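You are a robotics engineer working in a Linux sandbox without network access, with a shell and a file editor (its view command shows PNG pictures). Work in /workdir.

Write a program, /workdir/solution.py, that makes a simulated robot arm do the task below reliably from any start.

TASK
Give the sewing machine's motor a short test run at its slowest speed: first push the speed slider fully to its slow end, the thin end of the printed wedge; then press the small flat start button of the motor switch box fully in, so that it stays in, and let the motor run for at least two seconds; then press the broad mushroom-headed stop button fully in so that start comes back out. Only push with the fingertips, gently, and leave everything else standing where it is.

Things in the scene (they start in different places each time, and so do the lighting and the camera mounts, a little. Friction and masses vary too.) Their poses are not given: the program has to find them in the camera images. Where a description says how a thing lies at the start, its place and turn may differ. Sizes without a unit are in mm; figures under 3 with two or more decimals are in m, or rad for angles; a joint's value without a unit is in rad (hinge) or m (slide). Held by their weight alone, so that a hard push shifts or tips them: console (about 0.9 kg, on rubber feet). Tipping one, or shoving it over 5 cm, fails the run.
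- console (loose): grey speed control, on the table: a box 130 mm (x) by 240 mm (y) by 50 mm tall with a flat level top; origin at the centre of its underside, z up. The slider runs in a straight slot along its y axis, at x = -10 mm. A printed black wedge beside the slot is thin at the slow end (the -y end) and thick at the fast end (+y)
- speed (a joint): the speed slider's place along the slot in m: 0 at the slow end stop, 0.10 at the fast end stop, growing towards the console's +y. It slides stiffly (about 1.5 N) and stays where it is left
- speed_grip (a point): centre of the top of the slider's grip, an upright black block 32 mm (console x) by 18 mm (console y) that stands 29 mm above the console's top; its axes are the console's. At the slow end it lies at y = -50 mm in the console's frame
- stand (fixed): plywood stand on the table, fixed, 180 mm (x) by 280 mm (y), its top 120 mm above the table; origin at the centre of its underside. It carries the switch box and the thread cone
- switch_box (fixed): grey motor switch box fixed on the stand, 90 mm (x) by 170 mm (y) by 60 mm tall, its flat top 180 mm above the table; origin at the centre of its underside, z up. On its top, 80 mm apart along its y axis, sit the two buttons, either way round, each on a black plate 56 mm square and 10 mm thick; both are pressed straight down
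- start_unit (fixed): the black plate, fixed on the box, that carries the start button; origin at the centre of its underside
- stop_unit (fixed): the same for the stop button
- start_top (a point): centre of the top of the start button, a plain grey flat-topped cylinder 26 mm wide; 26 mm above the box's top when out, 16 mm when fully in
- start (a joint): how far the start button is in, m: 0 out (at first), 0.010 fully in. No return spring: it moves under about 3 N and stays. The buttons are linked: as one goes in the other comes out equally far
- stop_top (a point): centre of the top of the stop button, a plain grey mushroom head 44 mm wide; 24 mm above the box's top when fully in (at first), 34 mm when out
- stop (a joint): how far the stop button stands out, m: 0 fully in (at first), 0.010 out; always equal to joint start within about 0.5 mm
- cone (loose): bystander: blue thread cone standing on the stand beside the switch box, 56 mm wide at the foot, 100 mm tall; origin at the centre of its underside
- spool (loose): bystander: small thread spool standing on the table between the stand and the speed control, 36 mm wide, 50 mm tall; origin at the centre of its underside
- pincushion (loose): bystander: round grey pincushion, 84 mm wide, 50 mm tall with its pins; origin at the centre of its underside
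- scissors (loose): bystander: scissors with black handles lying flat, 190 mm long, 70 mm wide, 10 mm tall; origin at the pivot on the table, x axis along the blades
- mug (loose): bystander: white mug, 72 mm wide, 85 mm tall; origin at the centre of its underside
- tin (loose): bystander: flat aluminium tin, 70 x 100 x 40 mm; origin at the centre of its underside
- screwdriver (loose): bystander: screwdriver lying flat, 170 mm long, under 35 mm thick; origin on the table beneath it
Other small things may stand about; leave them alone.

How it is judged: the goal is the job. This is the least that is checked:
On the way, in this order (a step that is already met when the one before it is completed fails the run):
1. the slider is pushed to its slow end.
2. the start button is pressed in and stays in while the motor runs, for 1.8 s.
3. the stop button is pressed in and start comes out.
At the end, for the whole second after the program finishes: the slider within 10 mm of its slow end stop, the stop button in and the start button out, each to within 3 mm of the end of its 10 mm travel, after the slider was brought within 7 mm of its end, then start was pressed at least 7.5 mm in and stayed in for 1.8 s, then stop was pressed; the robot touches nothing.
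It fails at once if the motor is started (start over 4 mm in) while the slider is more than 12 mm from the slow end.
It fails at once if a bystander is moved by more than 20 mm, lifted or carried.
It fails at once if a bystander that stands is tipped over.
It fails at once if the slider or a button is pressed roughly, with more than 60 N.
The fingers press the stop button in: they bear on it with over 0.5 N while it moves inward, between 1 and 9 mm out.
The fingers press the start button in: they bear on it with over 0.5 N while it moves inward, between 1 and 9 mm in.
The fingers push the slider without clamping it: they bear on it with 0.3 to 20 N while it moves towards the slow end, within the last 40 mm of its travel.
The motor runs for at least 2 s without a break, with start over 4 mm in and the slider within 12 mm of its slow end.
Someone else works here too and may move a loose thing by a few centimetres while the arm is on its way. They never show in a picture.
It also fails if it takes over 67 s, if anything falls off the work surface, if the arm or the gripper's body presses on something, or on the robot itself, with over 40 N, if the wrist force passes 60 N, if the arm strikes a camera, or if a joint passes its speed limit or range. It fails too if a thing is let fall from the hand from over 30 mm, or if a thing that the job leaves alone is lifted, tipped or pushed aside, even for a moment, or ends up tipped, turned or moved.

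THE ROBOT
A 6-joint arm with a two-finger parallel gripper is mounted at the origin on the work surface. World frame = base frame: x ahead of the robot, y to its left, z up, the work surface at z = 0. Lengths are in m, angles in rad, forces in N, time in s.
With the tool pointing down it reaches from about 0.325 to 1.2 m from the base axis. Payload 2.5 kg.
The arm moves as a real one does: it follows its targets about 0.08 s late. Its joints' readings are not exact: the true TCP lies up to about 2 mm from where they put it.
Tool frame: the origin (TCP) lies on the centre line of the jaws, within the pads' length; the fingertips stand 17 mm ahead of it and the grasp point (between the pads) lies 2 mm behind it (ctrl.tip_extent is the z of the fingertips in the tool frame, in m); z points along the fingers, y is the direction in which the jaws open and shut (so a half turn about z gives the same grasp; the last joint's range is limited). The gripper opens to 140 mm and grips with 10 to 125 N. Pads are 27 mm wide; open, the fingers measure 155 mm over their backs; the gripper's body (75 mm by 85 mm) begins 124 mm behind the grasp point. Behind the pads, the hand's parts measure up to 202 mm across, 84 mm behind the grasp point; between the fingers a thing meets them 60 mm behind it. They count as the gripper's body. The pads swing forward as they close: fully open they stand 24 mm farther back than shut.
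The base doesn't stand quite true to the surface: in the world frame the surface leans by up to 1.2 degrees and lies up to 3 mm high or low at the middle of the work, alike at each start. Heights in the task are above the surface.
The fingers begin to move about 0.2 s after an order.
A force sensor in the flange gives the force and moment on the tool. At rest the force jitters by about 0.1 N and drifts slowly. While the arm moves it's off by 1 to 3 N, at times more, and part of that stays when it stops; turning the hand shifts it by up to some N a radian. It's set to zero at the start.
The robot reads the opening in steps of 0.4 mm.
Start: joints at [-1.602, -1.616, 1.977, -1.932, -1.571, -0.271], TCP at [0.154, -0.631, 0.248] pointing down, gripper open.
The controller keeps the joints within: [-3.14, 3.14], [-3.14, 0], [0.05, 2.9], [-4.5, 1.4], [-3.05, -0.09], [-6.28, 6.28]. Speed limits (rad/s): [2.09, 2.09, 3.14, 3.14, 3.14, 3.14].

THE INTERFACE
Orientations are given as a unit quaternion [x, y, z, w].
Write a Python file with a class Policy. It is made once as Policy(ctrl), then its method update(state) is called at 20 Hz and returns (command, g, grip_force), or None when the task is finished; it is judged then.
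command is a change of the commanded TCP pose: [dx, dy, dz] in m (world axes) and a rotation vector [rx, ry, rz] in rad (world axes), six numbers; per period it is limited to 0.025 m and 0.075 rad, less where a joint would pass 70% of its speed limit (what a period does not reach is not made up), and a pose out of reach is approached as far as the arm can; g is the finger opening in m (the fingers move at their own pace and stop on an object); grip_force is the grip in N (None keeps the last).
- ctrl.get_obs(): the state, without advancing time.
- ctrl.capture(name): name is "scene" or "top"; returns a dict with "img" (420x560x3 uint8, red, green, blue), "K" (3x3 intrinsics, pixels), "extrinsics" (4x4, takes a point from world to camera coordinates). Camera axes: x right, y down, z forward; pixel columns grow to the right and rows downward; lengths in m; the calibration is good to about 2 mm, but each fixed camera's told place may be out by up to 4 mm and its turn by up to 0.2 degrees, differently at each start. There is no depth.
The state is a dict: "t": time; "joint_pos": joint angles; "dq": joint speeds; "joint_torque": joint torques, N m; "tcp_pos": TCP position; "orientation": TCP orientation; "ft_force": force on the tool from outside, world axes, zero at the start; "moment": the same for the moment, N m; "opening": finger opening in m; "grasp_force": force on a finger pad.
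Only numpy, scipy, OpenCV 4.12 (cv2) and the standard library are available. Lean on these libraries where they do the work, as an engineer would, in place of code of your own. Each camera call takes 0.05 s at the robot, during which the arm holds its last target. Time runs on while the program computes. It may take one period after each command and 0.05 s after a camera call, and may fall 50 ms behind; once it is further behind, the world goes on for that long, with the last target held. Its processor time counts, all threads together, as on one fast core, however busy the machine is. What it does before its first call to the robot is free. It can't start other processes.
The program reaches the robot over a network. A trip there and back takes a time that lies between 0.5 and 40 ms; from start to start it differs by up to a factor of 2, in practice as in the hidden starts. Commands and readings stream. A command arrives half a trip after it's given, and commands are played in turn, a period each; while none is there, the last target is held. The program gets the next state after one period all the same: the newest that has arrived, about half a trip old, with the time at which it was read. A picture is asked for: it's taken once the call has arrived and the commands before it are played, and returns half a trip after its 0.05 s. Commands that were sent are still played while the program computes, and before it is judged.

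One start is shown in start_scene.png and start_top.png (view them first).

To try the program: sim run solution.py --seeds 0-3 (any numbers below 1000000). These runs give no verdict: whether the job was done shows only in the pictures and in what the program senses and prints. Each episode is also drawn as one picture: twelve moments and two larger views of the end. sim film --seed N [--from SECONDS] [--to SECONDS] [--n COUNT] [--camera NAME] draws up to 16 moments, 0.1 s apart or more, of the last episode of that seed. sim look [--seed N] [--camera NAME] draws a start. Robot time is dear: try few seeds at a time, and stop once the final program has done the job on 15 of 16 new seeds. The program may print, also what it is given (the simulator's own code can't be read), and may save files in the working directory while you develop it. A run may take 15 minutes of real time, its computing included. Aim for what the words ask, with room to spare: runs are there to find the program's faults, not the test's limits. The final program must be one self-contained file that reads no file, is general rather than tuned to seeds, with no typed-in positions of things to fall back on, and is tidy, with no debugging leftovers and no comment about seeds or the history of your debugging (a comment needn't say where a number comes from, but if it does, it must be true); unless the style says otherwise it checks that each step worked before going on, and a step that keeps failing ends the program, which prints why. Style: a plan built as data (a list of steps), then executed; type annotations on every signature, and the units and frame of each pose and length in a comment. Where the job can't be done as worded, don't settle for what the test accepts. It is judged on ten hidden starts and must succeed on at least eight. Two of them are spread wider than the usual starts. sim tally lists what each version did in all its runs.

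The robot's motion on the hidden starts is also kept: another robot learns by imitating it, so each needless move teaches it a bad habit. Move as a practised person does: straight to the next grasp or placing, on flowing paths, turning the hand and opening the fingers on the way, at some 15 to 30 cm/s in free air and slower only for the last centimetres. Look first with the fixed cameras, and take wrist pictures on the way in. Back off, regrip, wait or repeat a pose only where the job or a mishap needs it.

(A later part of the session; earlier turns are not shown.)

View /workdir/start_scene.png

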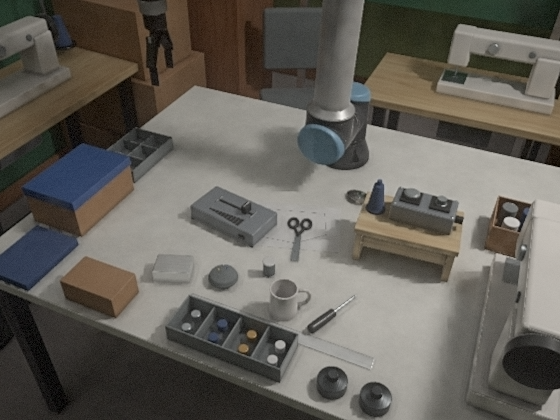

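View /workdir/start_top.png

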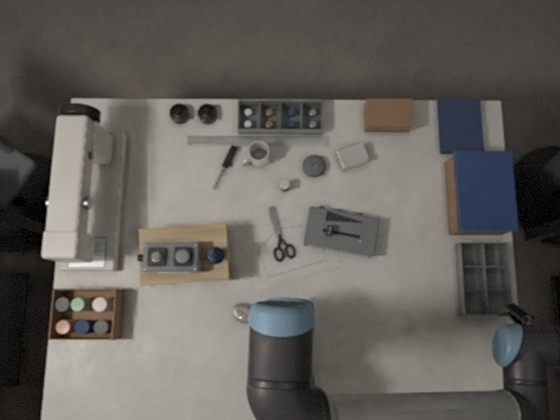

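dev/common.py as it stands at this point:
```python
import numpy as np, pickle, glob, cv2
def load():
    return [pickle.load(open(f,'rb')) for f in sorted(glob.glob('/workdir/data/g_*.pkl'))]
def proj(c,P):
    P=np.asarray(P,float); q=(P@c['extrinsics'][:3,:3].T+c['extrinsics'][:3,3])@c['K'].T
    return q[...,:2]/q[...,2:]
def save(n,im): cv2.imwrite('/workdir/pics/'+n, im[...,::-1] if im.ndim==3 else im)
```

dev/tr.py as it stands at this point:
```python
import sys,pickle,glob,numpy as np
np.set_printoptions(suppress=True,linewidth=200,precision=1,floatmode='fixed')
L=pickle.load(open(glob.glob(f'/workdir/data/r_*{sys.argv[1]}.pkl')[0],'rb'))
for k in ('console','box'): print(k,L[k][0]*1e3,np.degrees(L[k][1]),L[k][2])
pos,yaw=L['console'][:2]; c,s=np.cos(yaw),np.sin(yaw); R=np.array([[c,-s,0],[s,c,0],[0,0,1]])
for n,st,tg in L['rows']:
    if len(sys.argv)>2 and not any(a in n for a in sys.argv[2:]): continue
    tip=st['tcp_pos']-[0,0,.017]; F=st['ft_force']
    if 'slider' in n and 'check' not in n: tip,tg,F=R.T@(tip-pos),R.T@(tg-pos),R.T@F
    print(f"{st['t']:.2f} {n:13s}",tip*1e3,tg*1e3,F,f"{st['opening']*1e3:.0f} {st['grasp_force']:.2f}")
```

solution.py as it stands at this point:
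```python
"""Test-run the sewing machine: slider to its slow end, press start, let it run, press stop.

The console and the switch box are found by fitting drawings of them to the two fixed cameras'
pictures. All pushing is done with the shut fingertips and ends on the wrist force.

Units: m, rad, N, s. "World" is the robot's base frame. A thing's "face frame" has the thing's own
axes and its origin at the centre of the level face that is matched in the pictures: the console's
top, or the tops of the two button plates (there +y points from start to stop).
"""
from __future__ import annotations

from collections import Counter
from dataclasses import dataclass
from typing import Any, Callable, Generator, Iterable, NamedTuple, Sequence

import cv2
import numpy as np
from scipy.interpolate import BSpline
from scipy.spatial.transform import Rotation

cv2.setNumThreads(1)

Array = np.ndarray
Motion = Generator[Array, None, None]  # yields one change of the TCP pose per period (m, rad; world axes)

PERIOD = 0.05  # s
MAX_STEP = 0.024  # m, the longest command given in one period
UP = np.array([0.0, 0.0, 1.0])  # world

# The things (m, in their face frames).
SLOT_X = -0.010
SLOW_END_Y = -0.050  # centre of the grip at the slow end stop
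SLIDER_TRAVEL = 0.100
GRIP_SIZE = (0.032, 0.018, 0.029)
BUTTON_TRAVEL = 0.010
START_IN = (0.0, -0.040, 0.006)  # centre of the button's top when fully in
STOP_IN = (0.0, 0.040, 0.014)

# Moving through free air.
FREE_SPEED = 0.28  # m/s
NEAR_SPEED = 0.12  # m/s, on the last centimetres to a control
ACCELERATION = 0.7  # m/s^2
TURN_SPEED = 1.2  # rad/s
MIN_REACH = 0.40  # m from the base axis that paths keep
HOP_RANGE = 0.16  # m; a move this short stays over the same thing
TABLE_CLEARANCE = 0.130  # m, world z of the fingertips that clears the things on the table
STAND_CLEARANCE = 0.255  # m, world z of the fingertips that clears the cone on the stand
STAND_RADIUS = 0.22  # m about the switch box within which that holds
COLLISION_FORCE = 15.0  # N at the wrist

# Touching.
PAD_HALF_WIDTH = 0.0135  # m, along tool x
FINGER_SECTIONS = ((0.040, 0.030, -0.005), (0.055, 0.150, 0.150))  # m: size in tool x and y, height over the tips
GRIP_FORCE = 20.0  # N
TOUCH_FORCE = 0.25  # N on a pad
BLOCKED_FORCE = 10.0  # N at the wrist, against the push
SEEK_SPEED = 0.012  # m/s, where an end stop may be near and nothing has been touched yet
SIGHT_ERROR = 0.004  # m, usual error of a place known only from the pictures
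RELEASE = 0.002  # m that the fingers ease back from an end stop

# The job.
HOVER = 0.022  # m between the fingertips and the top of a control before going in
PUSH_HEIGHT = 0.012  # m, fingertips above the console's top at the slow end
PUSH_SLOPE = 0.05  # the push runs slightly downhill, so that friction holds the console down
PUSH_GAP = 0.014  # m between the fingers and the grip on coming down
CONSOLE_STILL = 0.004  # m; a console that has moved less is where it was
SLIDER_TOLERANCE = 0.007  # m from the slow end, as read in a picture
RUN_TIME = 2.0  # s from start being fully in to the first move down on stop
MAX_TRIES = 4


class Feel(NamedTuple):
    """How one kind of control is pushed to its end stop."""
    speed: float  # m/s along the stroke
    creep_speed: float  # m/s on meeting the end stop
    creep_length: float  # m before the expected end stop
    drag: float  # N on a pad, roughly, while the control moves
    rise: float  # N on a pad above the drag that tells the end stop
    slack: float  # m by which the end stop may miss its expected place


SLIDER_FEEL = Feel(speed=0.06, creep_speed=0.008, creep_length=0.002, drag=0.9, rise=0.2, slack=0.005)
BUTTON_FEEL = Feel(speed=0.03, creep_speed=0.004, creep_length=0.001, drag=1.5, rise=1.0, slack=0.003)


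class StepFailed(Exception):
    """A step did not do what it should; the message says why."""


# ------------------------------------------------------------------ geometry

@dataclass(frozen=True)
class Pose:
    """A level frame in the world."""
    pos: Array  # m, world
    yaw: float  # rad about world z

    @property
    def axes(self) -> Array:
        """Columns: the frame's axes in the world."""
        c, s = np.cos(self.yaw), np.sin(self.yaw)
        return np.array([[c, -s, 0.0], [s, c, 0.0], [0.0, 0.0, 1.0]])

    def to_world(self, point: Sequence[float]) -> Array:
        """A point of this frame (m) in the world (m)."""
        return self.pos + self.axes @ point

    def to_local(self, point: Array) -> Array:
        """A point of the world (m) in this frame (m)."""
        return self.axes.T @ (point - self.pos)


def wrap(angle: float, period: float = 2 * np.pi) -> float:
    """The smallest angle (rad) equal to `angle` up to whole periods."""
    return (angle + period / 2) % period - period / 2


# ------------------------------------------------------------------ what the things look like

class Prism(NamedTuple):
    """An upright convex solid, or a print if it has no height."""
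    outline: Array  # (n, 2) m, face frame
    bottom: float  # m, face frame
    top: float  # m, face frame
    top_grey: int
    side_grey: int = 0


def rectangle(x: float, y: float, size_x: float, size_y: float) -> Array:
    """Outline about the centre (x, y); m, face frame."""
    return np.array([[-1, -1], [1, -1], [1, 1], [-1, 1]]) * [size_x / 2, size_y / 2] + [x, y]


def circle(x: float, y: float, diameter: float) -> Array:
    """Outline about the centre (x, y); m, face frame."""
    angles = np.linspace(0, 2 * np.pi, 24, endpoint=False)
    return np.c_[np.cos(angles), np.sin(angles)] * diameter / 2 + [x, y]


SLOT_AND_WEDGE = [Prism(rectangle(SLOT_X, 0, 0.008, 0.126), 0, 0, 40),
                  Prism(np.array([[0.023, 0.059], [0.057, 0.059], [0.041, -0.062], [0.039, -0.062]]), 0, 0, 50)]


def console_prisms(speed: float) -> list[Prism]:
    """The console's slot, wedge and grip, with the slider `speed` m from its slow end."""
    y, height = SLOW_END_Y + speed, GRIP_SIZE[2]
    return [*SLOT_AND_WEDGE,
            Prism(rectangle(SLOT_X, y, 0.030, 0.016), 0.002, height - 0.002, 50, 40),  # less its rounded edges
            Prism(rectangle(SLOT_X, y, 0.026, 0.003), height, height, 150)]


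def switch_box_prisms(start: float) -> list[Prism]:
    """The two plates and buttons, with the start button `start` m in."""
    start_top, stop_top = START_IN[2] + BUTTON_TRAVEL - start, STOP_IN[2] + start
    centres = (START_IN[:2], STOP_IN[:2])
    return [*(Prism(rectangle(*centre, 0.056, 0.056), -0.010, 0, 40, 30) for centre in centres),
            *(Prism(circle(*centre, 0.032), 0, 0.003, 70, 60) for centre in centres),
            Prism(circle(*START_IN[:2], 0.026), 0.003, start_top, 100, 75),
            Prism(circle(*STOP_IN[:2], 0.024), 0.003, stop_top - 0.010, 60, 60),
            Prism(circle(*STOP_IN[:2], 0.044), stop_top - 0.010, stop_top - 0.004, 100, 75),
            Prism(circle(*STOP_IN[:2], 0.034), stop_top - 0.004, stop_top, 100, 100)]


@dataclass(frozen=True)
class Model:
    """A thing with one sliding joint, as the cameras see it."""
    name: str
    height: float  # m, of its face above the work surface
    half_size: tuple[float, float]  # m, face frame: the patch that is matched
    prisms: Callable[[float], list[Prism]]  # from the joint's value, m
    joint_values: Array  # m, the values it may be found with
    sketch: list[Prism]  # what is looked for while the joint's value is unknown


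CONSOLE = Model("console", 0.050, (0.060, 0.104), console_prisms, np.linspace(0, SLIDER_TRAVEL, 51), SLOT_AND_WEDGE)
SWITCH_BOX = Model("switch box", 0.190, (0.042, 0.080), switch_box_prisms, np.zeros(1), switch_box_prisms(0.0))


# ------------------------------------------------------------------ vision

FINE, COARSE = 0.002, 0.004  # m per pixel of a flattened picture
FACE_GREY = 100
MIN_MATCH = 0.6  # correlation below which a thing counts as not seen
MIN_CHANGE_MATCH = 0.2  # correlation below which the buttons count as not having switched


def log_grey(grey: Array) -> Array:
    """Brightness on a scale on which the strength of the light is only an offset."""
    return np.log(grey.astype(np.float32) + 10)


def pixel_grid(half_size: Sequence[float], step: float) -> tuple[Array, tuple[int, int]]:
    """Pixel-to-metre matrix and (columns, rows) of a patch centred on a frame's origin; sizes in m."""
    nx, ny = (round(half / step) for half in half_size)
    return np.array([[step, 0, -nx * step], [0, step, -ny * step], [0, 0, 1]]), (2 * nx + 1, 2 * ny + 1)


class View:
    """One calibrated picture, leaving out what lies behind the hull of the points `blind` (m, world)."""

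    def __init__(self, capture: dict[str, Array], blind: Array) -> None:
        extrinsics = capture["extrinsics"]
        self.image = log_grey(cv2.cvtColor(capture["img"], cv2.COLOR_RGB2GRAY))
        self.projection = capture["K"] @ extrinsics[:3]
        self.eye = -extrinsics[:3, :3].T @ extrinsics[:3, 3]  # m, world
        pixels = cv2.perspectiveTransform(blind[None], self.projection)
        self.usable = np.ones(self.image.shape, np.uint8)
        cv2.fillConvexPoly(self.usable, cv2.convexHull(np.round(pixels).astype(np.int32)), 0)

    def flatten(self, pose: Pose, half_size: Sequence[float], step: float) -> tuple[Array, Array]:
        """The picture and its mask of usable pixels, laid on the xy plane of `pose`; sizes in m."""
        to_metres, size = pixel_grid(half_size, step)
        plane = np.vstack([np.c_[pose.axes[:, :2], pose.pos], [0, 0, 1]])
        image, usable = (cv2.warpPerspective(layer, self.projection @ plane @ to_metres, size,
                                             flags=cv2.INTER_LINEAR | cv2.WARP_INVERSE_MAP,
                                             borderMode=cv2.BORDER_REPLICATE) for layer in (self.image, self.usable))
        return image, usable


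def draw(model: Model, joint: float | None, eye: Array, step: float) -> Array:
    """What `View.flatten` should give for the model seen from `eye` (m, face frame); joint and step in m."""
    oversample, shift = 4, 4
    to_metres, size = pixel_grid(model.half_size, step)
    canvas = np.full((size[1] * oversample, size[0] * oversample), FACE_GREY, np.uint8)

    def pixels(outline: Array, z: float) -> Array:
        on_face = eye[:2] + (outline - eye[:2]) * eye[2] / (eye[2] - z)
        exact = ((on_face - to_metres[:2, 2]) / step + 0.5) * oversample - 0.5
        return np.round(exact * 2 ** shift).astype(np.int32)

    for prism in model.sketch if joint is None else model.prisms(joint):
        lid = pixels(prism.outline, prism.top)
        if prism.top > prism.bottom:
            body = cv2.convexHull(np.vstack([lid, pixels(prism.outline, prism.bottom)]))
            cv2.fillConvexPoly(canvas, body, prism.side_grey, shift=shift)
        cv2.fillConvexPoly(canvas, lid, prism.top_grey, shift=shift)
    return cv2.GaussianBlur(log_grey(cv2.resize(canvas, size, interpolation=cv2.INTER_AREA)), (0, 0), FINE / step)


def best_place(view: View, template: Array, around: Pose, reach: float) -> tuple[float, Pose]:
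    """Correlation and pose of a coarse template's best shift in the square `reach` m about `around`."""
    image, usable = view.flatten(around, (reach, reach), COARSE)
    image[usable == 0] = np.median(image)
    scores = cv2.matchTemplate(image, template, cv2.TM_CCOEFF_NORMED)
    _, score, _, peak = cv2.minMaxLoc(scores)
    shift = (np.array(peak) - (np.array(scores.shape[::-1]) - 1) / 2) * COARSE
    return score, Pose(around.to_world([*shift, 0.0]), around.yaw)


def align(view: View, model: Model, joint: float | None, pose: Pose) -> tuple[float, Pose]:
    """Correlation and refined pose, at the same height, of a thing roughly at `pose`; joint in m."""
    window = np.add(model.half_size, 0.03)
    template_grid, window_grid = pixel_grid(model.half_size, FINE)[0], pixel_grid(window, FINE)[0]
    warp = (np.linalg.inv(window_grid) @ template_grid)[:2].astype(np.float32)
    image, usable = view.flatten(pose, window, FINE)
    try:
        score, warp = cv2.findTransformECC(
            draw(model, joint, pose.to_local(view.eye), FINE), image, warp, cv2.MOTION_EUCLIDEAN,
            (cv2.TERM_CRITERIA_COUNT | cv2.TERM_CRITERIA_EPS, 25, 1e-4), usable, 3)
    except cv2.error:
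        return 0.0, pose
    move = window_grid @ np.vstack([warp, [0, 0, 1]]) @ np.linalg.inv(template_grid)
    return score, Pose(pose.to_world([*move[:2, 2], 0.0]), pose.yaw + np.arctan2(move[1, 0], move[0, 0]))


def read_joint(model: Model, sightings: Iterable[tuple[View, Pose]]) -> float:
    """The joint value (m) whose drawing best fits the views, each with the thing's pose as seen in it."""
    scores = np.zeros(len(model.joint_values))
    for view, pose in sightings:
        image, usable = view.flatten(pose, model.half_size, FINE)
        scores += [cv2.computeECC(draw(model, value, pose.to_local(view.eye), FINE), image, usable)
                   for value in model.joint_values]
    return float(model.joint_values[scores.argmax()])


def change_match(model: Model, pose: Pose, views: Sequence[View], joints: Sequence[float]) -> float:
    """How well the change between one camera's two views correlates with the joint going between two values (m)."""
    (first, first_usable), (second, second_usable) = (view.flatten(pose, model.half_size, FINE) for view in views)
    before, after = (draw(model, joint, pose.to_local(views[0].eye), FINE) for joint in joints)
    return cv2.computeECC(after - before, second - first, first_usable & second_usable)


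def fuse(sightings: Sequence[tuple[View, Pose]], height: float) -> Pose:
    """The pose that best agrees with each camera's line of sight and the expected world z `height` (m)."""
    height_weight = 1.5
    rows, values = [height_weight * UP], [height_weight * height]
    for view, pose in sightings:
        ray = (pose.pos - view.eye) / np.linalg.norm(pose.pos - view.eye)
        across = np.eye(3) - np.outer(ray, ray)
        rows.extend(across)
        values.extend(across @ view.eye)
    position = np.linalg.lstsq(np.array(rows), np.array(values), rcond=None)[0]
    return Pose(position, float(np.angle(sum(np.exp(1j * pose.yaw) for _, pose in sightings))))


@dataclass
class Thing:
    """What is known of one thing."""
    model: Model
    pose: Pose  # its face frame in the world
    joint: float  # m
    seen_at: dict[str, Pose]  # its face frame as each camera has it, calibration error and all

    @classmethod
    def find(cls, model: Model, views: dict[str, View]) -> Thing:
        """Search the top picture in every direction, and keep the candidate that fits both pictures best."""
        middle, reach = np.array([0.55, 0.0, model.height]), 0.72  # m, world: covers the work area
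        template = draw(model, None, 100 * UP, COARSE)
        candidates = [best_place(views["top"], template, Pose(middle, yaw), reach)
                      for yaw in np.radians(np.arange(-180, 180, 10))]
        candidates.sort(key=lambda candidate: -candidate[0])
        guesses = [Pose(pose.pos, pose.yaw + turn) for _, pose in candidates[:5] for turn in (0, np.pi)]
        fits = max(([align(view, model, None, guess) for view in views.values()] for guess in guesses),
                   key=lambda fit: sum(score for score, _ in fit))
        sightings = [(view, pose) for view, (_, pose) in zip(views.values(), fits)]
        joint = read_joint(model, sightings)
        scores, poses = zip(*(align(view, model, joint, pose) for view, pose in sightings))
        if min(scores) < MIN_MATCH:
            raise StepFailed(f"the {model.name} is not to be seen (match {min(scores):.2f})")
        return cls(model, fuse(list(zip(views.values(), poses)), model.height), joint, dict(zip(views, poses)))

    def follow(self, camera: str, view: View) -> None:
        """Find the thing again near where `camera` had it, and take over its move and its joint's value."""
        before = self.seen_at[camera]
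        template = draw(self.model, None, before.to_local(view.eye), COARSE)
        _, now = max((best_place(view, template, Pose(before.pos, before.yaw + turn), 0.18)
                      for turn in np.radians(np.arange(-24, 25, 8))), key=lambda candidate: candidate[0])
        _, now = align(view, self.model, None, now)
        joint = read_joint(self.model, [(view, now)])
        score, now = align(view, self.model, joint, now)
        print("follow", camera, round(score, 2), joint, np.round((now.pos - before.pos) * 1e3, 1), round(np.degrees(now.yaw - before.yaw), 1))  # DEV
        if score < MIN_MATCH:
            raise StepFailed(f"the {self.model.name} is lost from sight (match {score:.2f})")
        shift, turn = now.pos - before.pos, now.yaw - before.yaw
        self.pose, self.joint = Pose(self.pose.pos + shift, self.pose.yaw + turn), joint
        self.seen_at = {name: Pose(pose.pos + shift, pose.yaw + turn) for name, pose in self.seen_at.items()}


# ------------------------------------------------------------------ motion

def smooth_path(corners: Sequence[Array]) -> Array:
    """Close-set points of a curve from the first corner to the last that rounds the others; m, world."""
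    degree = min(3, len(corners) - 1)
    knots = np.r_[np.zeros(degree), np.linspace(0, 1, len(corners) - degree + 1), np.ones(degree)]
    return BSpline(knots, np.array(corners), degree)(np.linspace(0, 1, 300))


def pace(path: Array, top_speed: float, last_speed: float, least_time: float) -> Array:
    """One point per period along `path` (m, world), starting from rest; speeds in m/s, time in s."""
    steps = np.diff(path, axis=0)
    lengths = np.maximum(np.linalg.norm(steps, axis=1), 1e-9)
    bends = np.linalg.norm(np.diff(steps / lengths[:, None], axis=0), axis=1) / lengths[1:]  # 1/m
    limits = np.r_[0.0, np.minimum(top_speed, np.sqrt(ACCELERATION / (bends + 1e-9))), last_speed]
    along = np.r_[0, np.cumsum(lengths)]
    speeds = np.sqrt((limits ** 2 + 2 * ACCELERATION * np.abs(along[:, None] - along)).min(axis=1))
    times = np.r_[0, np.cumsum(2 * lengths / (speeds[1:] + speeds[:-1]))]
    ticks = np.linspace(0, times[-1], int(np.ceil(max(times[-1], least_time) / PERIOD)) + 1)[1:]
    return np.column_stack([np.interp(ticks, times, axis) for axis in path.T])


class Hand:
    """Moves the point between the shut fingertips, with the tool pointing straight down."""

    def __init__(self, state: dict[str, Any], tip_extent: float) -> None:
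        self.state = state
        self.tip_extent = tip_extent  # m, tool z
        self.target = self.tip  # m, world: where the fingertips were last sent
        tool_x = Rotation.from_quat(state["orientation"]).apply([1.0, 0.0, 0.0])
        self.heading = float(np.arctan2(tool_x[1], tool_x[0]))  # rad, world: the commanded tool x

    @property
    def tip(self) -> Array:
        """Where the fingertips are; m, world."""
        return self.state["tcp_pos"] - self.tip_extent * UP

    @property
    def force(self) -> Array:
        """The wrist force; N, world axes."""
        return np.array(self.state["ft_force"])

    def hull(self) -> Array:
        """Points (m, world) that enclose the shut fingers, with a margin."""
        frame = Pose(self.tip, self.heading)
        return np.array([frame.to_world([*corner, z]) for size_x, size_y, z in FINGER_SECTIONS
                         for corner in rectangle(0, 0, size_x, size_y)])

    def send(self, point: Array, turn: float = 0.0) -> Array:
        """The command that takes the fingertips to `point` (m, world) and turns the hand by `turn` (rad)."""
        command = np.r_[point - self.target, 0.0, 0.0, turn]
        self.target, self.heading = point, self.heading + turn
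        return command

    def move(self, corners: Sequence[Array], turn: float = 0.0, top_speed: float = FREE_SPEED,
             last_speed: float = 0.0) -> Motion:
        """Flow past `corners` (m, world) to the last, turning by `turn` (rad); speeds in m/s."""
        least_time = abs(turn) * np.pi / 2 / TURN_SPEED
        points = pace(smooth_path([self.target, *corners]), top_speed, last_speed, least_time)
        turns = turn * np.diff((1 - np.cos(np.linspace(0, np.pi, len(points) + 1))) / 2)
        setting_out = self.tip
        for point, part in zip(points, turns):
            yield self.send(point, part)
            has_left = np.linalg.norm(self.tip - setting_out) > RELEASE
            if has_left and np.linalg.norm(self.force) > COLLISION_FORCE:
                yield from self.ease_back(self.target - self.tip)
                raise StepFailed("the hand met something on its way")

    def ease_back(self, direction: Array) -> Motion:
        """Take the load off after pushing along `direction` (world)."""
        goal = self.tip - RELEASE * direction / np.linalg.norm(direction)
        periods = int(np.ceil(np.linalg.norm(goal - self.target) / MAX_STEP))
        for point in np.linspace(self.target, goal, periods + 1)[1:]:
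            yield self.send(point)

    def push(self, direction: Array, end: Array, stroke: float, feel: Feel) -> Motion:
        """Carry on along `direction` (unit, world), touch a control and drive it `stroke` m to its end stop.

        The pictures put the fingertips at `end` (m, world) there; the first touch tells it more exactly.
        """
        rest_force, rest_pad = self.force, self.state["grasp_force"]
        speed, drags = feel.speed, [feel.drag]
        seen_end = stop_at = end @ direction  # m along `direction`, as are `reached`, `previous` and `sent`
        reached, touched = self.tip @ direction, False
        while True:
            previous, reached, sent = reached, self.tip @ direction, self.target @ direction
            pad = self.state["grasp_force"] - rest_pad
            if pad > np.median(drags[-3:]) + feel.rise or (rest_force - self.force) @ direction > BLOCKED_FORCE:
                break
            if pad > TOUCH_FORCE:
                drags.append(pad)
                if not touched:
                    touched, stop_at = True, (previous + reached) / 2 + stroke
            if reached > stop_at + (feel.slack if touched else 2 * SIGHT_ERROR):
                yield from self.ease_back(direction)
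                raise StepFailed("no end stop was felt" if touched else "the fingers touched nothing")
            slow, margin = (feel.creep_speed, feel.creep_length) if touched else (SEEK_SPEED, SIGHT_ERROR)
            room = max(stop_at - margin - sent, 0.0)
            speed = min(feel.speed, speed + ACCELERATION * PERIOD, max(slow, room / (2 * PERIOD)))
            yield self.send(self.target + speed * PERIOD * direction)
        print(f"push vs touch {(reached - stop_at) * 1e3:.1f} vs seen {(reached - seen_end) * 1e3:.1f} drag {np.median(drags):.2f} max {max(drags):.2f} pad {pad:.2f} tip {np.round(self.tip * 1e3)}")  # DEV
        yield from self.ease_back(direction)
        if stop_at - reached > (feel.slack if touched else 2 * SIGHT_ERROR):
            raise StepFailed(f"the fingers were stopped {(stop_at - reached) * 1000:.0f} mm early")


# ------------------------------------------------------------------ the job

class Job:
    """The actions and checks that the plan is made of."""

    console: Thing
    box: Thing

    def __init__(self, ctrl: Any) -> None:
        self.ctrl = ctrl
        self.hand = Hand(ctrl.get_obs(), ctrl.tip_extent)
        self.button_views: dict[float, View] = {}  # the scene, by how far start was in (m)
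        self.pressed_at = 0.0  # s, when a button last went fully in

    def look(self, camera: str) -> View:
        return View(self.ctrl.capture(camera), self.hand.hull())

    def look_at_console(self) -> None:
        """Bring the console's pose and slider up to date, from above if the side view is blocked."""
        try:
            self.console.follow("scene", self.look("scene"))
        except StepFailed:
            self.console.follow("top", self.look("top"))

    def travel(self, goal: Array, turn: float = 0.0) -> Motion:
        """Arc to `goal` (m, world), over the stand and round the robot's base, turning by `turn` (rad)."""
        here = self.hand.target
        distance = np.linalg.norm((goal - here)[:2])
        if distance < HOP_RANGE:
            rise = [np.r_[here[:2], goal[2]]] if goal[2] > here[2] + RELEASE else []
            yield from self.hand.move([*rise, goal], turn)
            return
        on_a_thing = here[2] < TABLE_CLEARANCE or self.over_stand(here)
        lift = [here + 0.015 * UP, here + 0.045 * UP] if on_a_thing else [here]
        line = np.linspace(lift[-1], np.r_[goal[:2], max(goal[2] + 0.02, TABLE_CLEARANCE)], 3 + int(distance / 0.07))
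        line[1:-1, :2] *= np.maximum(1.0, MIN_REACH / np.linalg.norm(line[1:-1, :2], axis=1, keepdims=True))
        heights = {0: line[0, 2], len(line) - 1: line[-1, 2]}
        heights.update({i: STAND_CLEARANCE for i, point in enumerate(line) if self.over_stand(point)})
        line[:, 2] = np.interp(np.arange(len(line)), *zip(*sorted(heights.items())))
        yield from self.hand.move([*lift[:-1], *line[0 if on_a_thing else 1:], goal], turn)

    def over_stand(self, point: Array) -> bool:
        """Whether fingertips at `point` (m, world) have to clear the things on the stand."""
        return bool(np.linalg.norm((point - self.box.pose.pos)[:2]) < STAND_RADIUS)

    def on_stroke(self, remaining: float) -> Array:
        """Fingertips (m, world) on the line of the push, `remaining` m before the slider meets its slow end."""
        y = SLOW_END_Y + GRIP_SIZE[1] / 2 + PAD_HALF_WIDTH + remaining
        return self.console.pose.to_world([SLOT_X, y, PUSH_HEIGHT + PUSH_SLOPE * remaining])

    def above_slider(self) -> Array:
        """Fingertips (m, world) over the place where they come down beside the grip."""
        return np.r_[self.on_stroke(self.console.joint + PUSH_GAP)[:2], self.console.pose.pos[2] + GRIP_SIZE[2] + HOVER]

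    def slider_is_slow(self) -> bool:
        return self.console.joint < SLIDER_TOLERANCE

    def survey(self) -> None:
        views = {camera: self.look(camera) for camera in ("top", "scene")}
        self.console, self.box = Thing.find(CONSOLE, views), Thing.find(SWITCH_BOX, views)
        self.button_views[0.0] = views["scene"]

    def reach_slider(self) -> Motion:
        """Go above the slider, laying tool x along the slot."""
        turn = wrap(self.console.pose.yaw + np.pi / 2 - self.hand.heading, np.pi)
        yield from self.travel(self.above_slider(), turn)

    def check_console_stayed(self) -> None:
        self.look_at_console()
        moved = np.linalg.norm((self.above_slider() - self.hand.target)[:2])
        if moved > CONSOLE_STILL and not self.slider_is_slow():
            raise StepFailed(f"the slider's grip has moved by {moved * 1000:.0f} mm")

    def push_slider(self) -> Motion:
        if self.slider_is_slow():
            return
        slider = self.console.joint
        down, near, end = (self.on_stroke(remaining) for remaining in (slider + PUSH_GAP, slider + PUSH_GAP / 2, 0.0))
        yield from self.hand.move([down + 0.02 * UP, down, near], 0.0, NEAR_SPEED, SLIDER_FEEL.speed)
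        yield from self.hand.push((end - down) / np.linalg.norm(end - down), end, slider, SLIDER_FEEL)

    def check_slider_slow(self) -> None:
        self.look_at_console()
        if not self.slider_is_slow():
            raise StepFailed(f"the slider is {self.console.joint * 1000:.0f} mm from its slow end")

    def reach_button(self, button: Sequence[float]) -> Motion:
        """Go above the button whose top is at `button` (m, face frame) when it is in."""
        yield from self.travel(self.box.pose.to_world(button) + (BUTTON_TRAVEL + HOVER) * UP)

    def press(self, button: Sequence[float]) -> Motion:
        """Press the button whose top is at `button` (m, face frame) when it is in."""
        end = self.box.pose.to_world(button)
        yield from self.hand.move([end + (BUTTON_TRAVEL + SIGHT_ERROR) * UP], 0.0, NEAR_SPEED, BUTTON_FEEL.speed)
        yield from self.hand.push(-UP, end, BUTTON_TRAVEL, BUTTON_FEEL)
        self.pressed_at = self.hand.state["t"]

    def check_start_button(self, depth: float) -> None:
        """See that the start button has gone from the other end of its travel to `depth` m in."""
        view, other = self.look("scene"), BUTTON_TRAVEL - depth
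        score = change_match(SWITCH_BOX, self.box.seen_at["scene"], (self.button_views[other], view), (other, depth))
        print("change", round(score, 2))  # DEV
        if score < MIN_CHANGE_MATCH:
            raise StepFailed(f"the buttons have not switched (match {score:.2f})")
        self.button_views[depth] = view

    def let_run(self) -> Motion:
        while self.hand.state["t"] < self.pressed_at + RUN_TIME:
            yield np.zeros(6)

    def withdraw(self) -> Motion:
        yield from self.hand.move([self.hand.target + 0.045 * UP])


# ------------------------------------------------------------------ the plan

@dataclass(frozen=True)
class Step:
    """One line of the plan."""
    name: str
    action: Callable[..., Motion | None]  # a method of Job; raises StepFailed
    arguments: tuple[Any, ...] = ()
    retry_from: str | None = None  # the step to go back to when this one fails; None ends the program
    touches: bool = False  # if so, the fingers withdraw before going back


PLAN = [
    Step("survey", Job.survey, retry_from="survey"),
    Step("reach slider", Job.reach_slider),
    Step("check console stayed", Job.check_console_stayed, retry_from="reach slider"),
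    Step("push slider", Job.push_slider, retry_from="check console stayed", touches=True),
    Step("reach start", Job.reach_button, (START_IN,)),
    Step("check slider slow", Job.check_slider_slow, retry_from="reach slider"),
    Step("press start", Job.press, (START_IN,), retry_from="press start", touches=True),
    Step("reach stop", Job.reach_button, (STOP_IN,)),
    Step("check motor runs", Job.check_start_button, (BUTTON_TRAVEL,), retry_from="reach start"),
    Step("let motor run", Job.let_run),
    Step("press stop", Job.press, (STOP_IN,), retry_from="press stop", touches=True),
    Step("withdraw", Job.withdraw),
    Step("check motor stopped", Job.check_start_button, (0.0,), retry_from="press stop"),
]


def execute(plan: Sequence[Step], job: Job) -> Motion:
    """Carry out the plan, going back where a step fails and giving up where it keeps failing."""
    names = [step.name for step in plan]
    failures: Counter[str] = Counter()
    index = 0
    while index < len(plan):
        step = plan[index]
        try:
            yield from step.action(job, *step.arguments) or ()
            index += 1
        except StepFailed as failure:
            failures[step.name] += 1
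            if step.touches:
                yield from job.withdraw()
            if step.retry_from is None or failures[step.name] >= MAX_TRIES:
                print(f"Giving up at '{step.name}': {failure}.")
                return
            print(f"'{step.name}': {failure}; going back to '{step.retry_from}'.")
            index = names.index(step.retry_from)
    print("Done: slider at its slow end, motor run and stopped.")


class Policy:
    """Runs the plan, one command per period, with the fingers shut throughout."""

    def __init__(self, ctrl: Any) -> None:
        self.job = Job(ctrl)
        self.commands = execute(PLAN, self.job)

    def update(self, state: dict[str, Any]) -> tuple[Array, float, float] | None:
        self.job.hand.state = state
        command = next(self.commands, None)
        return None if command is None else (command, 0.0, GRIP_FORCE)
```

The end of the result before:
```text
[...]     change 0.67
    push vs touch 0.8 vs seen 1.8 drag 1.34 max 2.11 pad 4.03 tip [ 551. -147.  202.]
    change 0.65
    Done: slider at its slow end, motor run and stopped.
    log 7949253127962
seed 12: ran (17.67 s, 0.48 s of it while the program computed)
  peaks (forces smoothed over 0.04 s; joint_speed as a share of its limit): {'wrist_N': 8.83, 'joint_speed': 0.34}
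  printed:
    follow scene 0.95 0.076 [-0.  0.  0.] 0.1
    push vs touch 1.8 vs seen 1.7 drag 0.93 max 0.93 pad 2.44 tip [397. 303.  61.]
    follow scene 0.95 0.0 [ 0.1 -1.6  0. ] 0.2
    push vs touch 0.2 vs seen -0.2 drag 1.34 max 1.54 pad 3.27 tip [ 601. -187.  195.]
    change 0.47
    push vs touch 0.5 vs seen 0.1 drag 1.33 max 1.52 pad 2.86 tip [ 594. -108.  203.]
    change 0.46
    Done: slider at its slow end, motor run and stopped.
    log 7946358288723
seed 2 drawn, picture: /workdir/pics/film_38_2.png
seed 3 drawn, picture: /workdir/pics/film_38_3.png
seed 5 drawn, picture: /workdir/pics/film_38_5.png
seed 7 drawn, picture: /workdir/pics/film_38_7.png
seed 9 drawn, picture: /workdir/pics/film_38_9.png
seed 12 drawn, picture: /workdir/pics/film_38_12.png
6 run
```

```bash
cd /workdir/dev; cat > t7.py <<'E'
import sys; sys.path.insert(0,'/workdir')
from common import *; import solution as S; from solution import *; import io,contextlib,dataclasses,itertools
def view(L,c):
    st=L['rows'][min(c[1],len(L['rows'])-1)][1]; return View(c[2],Hand(st,.017).hull())
Ls=[pickle.load(open(f,'rb')) for f in sorted(glob.glob('/workdir/data/r_*'))][2:]
V=[]
for L in Ls:
    cs=[c for c in L['caps'] if c[0]=='scene']
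    V.append((view(L,cs[0]),Pose(*L['console'][3]['scene']),view(L,cs[-1]),view(L,('top',10**6,L['final']['top'])),Pose(*L['console'][3]['top'])))
def run(name,fn,sk):
    M=dataclasses.replace(CONSOLE,prisms=fn,sketch=sk,joint_values=np.arange(-.006,.014,.001)); o=[];o2=[]
    for v0,p,v,vt,pt in V:
        _,q=align(v,M,None,p); j=read_joint(M,[(v,q)]); sc,q=align(v,M,j,q); o.append(round(j*1e3)); o2.append(round(read_joint(M,[(v,q)])*1e3))
    print(name,o,o2,np.round(np.std(o),1))
for slot,wed in (((0,.126),(.059,-.062)),((0,.126),(.060,-.060)),((0,.128),(.060,-.062))):
  sk=[Prism(rectangle(SLOT_X,slot[0],.008,slot[1]),0,0,40),Prism(np.array([[0.023, wed[0]], [0.057, wed[0]], [0.041, wed[1]], [0.039, wed[1]]]), 0, 0, 50)]
  for top,side,z0,stripe in ((50,40,.002,150),(75,40,.002,150),(75,45,0,150),(60,50,0,130),(90,45,0,150)):
    fn=lambda s:[*sk,Prism(rectangle(SLOT_X,s-.05,.03,.016),z0,.027,top,side),Prism(rectangle(SLOT_X,s-.05,.026,.003),.029,.029,stripe)]
    run((slot,wed,top,side,z0),fn,sk)
print('change')
for L in Ls:
    cs=[c for c in L['caps'] if c[0]=='scene']; p=Pose(*L['box'][3]['scene']); v0=view(L,cs[0]); o=[]
    for c in cs[1:]:
        v=view(L,c); (a,ua),(b,ub)=(w.flatten(p,SWITCH_BOX.half_size,FINE) for w in(v0,v))
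        A,B=(draw(SWITCH_BOX,j,p.to_local(v.eye),FINE) for j in(0,.01))
        m=(ua&ub&(np.minimum(A,B)<np.log(75))).astype(np.uint8)
        hp=lambda x:x-cv2.GaussianBlur(x,(0,0),6)
        o.append(f'{cv2.computeECC(B-A,b-a,ua&ub):.2f}/{cv2.computeECC(B-A,b-a,m):.2f}/{cv2.computeECC(hp(B-A),hp(b-a),m):.2f}')
    print(*o)
E
python3 t7.py
```

```text
((0, 0.126), (0.059, -0.062), 50, 40, 0.002) [3, 5, 4, 0, 2, 5, 1, 6, -1, -1] [3, 4, 4, 0, 2, 4, 1, 4, -1, 0] 2.5
((0, 0.126), (0.059, -0.062), 75, 40, 0.002) [2, 5, 2, 0, 2, 5, 1, 4, -2, -1] [1, 4, 1, 0, 2, 4, 1, 3, -2, 0] 2.3
((0, 0.126), (0.059, -0.062), 75, 45, 0) [1, 4, 1, 0, 2, 4, 1, 2, -2, -1] [1, 3, 0, 0, 2, 3, 1, 1, -1, 0] 1.8
((0, 0.126), (0.059, -0.062), 60, 50, 0) [2, 4, 2, 0, 2, 4, 1, 4, -1, -1] [2, 3, 0, 0, 2, 3, 1, 2, -1, 0] 1.8
((0, 0.126), (0.059, -0.062), 90, 45, 0) [1, 4, 0, -1, 1, 4, 2, 1, -2, -1] [1, 3, -1, -1, 1, 3, 2, 0, -2, 0] 1.9
((0, 0.126), (0.06, -0.06), 50, 40, 0.002) [3, 5, 4, 1, 3, 5, 2, 6, 0, 0] [2, 5, 4, 1, 3, 5, 2, 6, 0, 1] 2.0
((0, 0.126), (0.06, -0.06), 75, 40, 0.002) [3, 5, 3, 0, 2, 5, 2, 4, 0, 1] [3, 5, 2, 0, 2, 5, 2, 3, 0, 1] 1.7
((0, 0.126), (0.06, -0.06), 75, 45, 0) [2, 4, 2, 0, 2, 5, 2, 3, 0, 1] [2, 3, 1, 0, 2, 4, 2, 2, 0, 1] 1.5
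((0, 0.126), (0.06, -0.06), 60, 50, 0) [3, 4, 3, 1, 3, 5, 2, 4, 0, 1] [2, 3, 2, 1, 3, 4, 2, 3, 0, 1] 1.5
((0, 0.126), (0.06, -0.06), 90, 45, 0) [2, 4, 1, 0, 2, 4, 2, 2, 0, 1] [1, 4, 0, 0, 2, 3, 2, 1, 0, 1] 1.3
((0, 0.128), (0.06, -0.062), 50, 40, 0.002) [4, 5, 4, 1, 3, 6, 2, 6, 0, 0] [3, 5, 4, 1, 3, 5, 2, 6, 0, 1] 2.2
((0, 0.128), (0.06, -0.062), 75, 40, 0.002) [3, 5, 3, 0, 2, 6, 2, 4, 0, 1] [2, 5, 2, 0, 2, 5, 2, 3, 0, 1] 1.9
((0, 0.128), (0.06, -0.062), 75, 45, 0) [2, 5, 1, 0, 2, 5, 2, 3, 0, 1] [2, 4, 0, 0, 2, 4, 2, 2, 0, 1] 1.7
((0, 0.128), (0.06, -0.062), 60, 50, 0) [3, 5, 2, 1, 2, 5, 2, 4, 0, 0] [2, 4, 2, 1, 2, 4, 2, 3, 0, 1] 1.7
((0, 0.128), (0.06, -0.062), 90, 45, 0) [2, 5, 1, 0, 2, 5, 2, 2, 0, 1] [1, 4, 0, 0, 2, 4, 2, 1, 0, 1] 1.7
change
-0.01/0.02/0.02 0.37/0.24/0.18 0.55/0.56/0.53 0.05/0.05/0.05
0.07/-0.02/0.22 0.06/-0.03/0.21 0.01/0.00/0.28 0.11/0.11/0.28 0.44/0.52/0.57 0.07/-0.00/0.20
-0.02/-0.08/-0.09 -0.02/-0.07/-0.08 -0.03/-0.08/-0.07 -0.01/-0.04/-0.08 0.72/0.68/0.63 -0.01/-0.07/-0.07
0.03/-0.02/-0.01 0.13/0.09/0.08 0.39/0.49/0.42 0.39/0.49/0.44 0.38/0.48/0.41 0.38/0.47/0.41 0.39/0.50/0.44 0.38/0.47/0.43 0.38/0.48/0.43
0.00/-0.03/0.04 0.12/0.12/0.18 0.56/0.70/0.67 0.08/0.06/0.09
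0.06/-0.04/0.22 0.10/0.07/0.25 0.43/0.53/0.57 0.07/-0.01/0.21
0.13/0.06/0.31 0.13/0.13/0.39 0.41/0.51/0.60 0.12/0.16/0.38
-0.02/-0.08/-0.09 -0.01/-0.04/-0.11 0.70/0.65/0.60 -0.01/-0.08/-0.09
0.05/0.06/0.08 0.24/0.38/0.26 0.47/0.71/0.65 0.03/0.05/0.07
-0.12/-0.08/-0.15 -0.11/-0.04/-0.13 -0.11/-0.06/-0.13 0.06/0.01/-0.02 0.67/0.69/0.66 0.02/-0.04/0.00
```

```bash
cd /workdir; python3 - <<'E'
s=open('solution.py').read()
def rep(a,b):
    global s
    assert s.count(a)==1,(s.count(a),a)
    s=s.replace(a,b)
rep("0.002, height - 0.002, 50, 40)","0, height - 0.002, 75, 45)")
rep('''    return cv2.computeECC(after - before, second - first, first_usable & second_usable)''','''    on_black = np.minimum(before, after) < log_grey(np.array(0.75 * FACE_GREY))  # the backdrop varies elsewhere
    return cv2.computeECC(after - before, second - first, first_usable & second_usable & on_black)''')
rep("MIN_CHANGE_MATCH = 0.2 ","MIN_CHANGE_MATCH = 0.25 ")
rep("    drag: float  # N on a pad, roughly, while the control moves\n","")
rep("drag=0.9, ","");rep("drag=1.5, ","")
rep("N on a pad above the drag that tells the end stop","N by which the pad force jumps, at least, at the end stop")
a=s.index("        rest_force, rest_pad ="); b=s.index("\n\n# ------------------------------------------------------------------ the job")
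s=s[:a]+'''        rest_force, rest_pad = self.force, self.state["grasp_force"]
        drags: list[float] = []  # N on a pad while the control moves
        stop_at, reached = end @ direction, self.tip @ direction  # m along `direction`
        speed, slack = feel.speed, 2 * SIGHT_ERROR
        while reached < stop_at + slack:
            previous, reached = reached, self.tip @ direction
            pad = self.state["grasp_force"] - rest_pad
            jumped = len(drags) >= 3 and pad > np.median(drags[-3:]) + feel.rise and reached > stop_at - 2 * slack
            if jumped or (rest_force - self.force) @ direction > BLOCKED_FORCE:
                break
            if pad > TOUCH_FORCE:
                if not drags:
                    stop_at, slack = (previous + reached) / 2 + stroke, feel.slack
                drags.append(pad)
            slow, margin = (feel.creep_speed, feel.creep_length) if drags else (SEEK_SPEED, SIGHT_ERROR)
            room = stop_at - margin - self.target @ direction
            speed = min(feel.speed, speed + ACCELERATION * PERIOD, max(slow, room / (2 * PERIOD)))
            yield self.send(self.target + speed * PERIOD * direction)
        print(f"push vs touch {(reached - stop_at) * 1e3:.1f} vs seen {(reached - end @ direction) * 1e3:.1f} drag {np.median(drags or [0]):.2f} max {max(drags or [0]):.2f} pad {pad:.2f} tip {np.round(self.tip * 1e3)}")  # DEV
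        yield from self.ease_back(direction)
        if reached >= stop_at + slack:
            raise StepFailed("no end stop was felt" if drags else "the fingers touched nothing")
        if reached < stop_at - slack:
            raise StepFailed(f"the fingers were stopped {(stop_at - reached) * 1000:.0f} mm early")
'''+s[b:]
open('solution.py','w').write(s)
E
cat solution.py dev/hook.py > dev/run.py; sim run dev/run.py --seeds 100-107 | grep -v drawn
cat > dev/plot.py <<'E'
import sys; from common import *
fs=sorted(glob.glob('/workdir/data/r_*'),key=__import__('os').path.getmtime)[-int(sys.argv[1]):]; rows=[]
for f in fs:
    L=pickle.load(open(f,'rb')); P=np.array([r[1]['tcp_pos'] for r in L['rows']])-[0,0,.017]; T=np.array([r[1]['t'] for r in L['rows']])
    im=np.full((200,1500,3),255,np.uint8)
    def pl(x,y,c): cv2.polylines(im,[np.c_[x,y].astype(np.int32)],False,c,1,cv2.LINE_AA)
    pl(180-P[:,1]*280,230-P[:,0]*280,(0,0,255)); pl(700-P[:,1]*600+0*T-50,195-P[:,2]*600,(200,0,0))
    for k in('console','box'):
        p=L[k][0]; cv2.circle(im,(int(180-p[1]*280),int(230-p[0]*280)),4,(0,150,0)); cv2.circle(im,(int(650-p[1]*600),int(195-p[2]*600)),4,(0,150,0))
    v=np.linalg.norm(np.diff(P,axis=0),axis=1)/np.maximum(np.diff(T),.01); pl(1060+T[1:]*24,195-v*500,(0,0,0))
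    rows.append(im)
save('z.png',np.vstack(rows))
E
cd dev; python3 plot.py 8
```

View /workdir/pics/z.png

```text
seed 100: ran (15.17 s, 0.5 s of it while the program computed)
  peaks (forces smoothed over 0.04 s; joint_speed as a share of its limit): {'wrist_N': 8.36, 'joint_speed': 0.24}
  printed:
    follow scene 0.88 0.048 [ 0.4 -0.3  0. ] 0.8
    push vs touch 1.9 vs seen -1.3 drag 0.89 max 0.93 pad 3.64 tip [ 582. -345.   62.]
    follow scene 0.89 0.0 [ 0.5 -1.9  0. ] -0.2
    push vs touch 0.2 vs seen 1.3 drag 1.34 max 1.53 pad 2.71 tip [542. 175. 194.]
    change 0.54
    push vs touch 0.2 vs seen 1.2 drag 1.33 max 1.52 pad 2.88 tip [555. 254. 202.]
    change 0.56
    Done: slider at its slow end, motor run and stopped.
    log 8022999627319
seed 101: ran (16.74 s, 0.58 s of it while the program computed)
  peaks (forces smoothed over 0.04 s; joint_speed as a share of its limit): {'wrist_N': 8.23, 'joint_speed': 0.34}
  printed:
    follow scene 0.81 0.056 [-0.4  0.3  0. ] -0.5
    push vs touch 2.0 vs seen -1.0 drag 0.91 max 0.93 pad 2.35 tip [364. 295.  61.]
    follow scene 0.91 0.0 [ 0.7 -1.   0. ] 0.2
    push vs touch -0.0 vs seen 2.5 drag 1.36 max 1.53 pad 2.69 tip [464. -42. 193.]
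    change 0.48
    push vs touch -0.4 vs seen 2.1 drag 1.41 max 1.53 pad 2.84 tip [ 500. -114.  202.]
    change 0.45
    Done: slider at its slow end, motor run and stopped.
    log 8024337687420
seed 102: ran (16.31 s, 0.23 s of it while the program computed)
  peaks (forces smoothed over 0.04 s; joint_speed as a share of its limit): {'wrist_N': 9.34, 'joint_speed': 0.28}
  printed:
    follow scene 0.89 0.074 [ 0.1 -0.1  0. ] 0.4
    push vs touch 3.3 vs seen 3.7 drag 0.93 max 0.94 pad 2.90 tip [ 507. -200.   62.]
    follow scene 0.91 0.0 [-0.  -0.6  0. ] -0.6
    push vs touch 0.1 vs seen 4.1 drag 1.36 max 1.54 pad 2.68 tip [428. 392. 193.]
    change 0.52
    push vs touch 0.2 vs seen 4.2 drag 1.34 max 1.52 pad 3.55 tip [429. 312. 200.]
    change 0.51
    Done: slider at its slow end, motor run and stopped.
    log 8023438178063
seed 103: ran (17.61 s, 0.53 s of it while the program computed)
  peaks (forces smoothed over 0.04 s; joint_speed as a share of its limit): {'wrist_N': 10.61, 'joint_speed': 0.35}
  printed:
    follow scene 0.86 0.08 [-0.2 -1.   0. ] 0.1
    push vs touch 2.4 vs seen 1.8 drag 0.93 max 0.93 pad 1.72 tip [553. 206.  63.]
    follow scene 0.89 0.0 [ 0.  -1.5  0. ] -0.4
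    push vs touch 0.2 vs seen 2.5 drag 1.35 max 1.53 pad 2.70 tip [ 475. -265.  194.]
    change 0.5
    push vs touch 0.3 vs seen 2.6 drag 1.33 max 1.52 pad 3.52 tip [ 483. -186.  201.]
    change 0.46
    Done: slider at its slow end, motor run and stopped.
    log 8025179806801
seed 104: ran (15.55 s, 0.42 s of it while the program computed)
  peaks (forces smoothed over 0.04 s; joint_speed as a share of its limit): {'wrist_N': 7.09, 'joint_speed': 0.28}
  printed:
    follow scene 0.87 0.064 [-0.2  0.   0. ] -0.1
    push vs touch 1.5 vs seen 1.9 drag 0.93 max 0.93 pad 2.29 tip [ 551. -175.   61.]
    follow scene 0.91 0.0 [ 0.2 -1.3  0. ] -0.3
    push vs touch -0.2 vs seen 1.1 drag 1.36 max 1.53 pad 2.71 tip [473. 319. 193.]
    change 0.49
    push vs touch 0.1 vs seen 1.4 drag 1.34 max 1.53 pad 2.35 tip [462. 399. 201.]
    change 0.5
    Done: slider at its slow end, motor run and stopped.
    log 8048687056632
seed 105: ran (16.26 s, 0.33 s of it while the program computed)
  peaks (forces smoothed over 0.04 s; joint_speed as a share of its limit): {'wrist_N': 10.06, 'joint_speed': 0.29}
  printed:
    follow scene 0.9 0.052000000000000005 [-0.   0.1  0. ] 0.4
    push vs touch 1.4 vs seen 3.8 drag 0.93 max 0.93 pad 3.35 tip [ 459. -212.   64.]
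    follow scene 0.9 0.0 [ 0.6 -0.6  0. ] -0.6
    push vs touch 0.3 vs seen 5.1 drag 1.34 max 1.53 pad 3.16 tip [465. 435. 193.]
    change 0.54
    push vs touch 0.6 vs seen 5.3 drag 1.33 max 1.52 pad 3.31 tip [460. 356. 201.]
    change 0.55
    Done: slider at its slow end, motor run and stopped.
    log 8050442028850
seed 106: ran (17.08 s, 0.4 s of it while the program computed)
  peaks (forces smoothed over 0.04 s; joint_speed as a share of its limit): {'wrist_N': 10.51, 'joint_speed': 0.35}
  printed:
    follow scene 0.87 0.082 [-0.2 -0.2  0. ] -0.1
    push vs touch 0.9 vs seen -2.6 drag 0.93 max 0.93 pad 1.81 tip [553. 230.  63.]
    follow scene 0.96 0.0 [-0.3 -1.4  0. ] -0.1
    push vs touch 0.1 vs seen 2.3 drag 1.35 max 1.53 pad 3.42 tip [ 486. -152.  194.]
    change 0.7
    push vs touch 0.3 vs seen 2.5 drag 1.36 max 1.60 pad 3.66 tip [ 479. -232.  201.]
    change 0.68
    Done: slider at its slow end, motor run and stopped.
    log 8052935377262
seed 107: ran (15.3 s, 0.58 s of it while the program computed)
  peaks (forces smoothed over 0.04 s; joint_speed as a share of its limit): {'wrist_N': 9.13, 'joint_speed': 0.29}
  printed:
    follow scene 0.89 0.058 [0.  0.2 0. ] 0.1
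    push vs touch -0.5 vs seen -3.7 drag 0.93 max 0.93 pad 1.23 tip [ 497. -213.   61.]
    follow scene 0.88 0.0 [ 0.4 -0.8  0. ] -0.5
    push vs touch -0.3 vs seen 2.2 drag 1.38 max 1.53 pad 2.95 tip [425. 315. 193.]
    change 0.44
    push vs touch 0.1 vs seen 2.6 drag 1.34 max 1.53 pad 3.29 tip [409. 394. 200.]
    change 0.44
    Done: slider at its slow end, motor run and stopped.
    log 8050953614951
8 run
```

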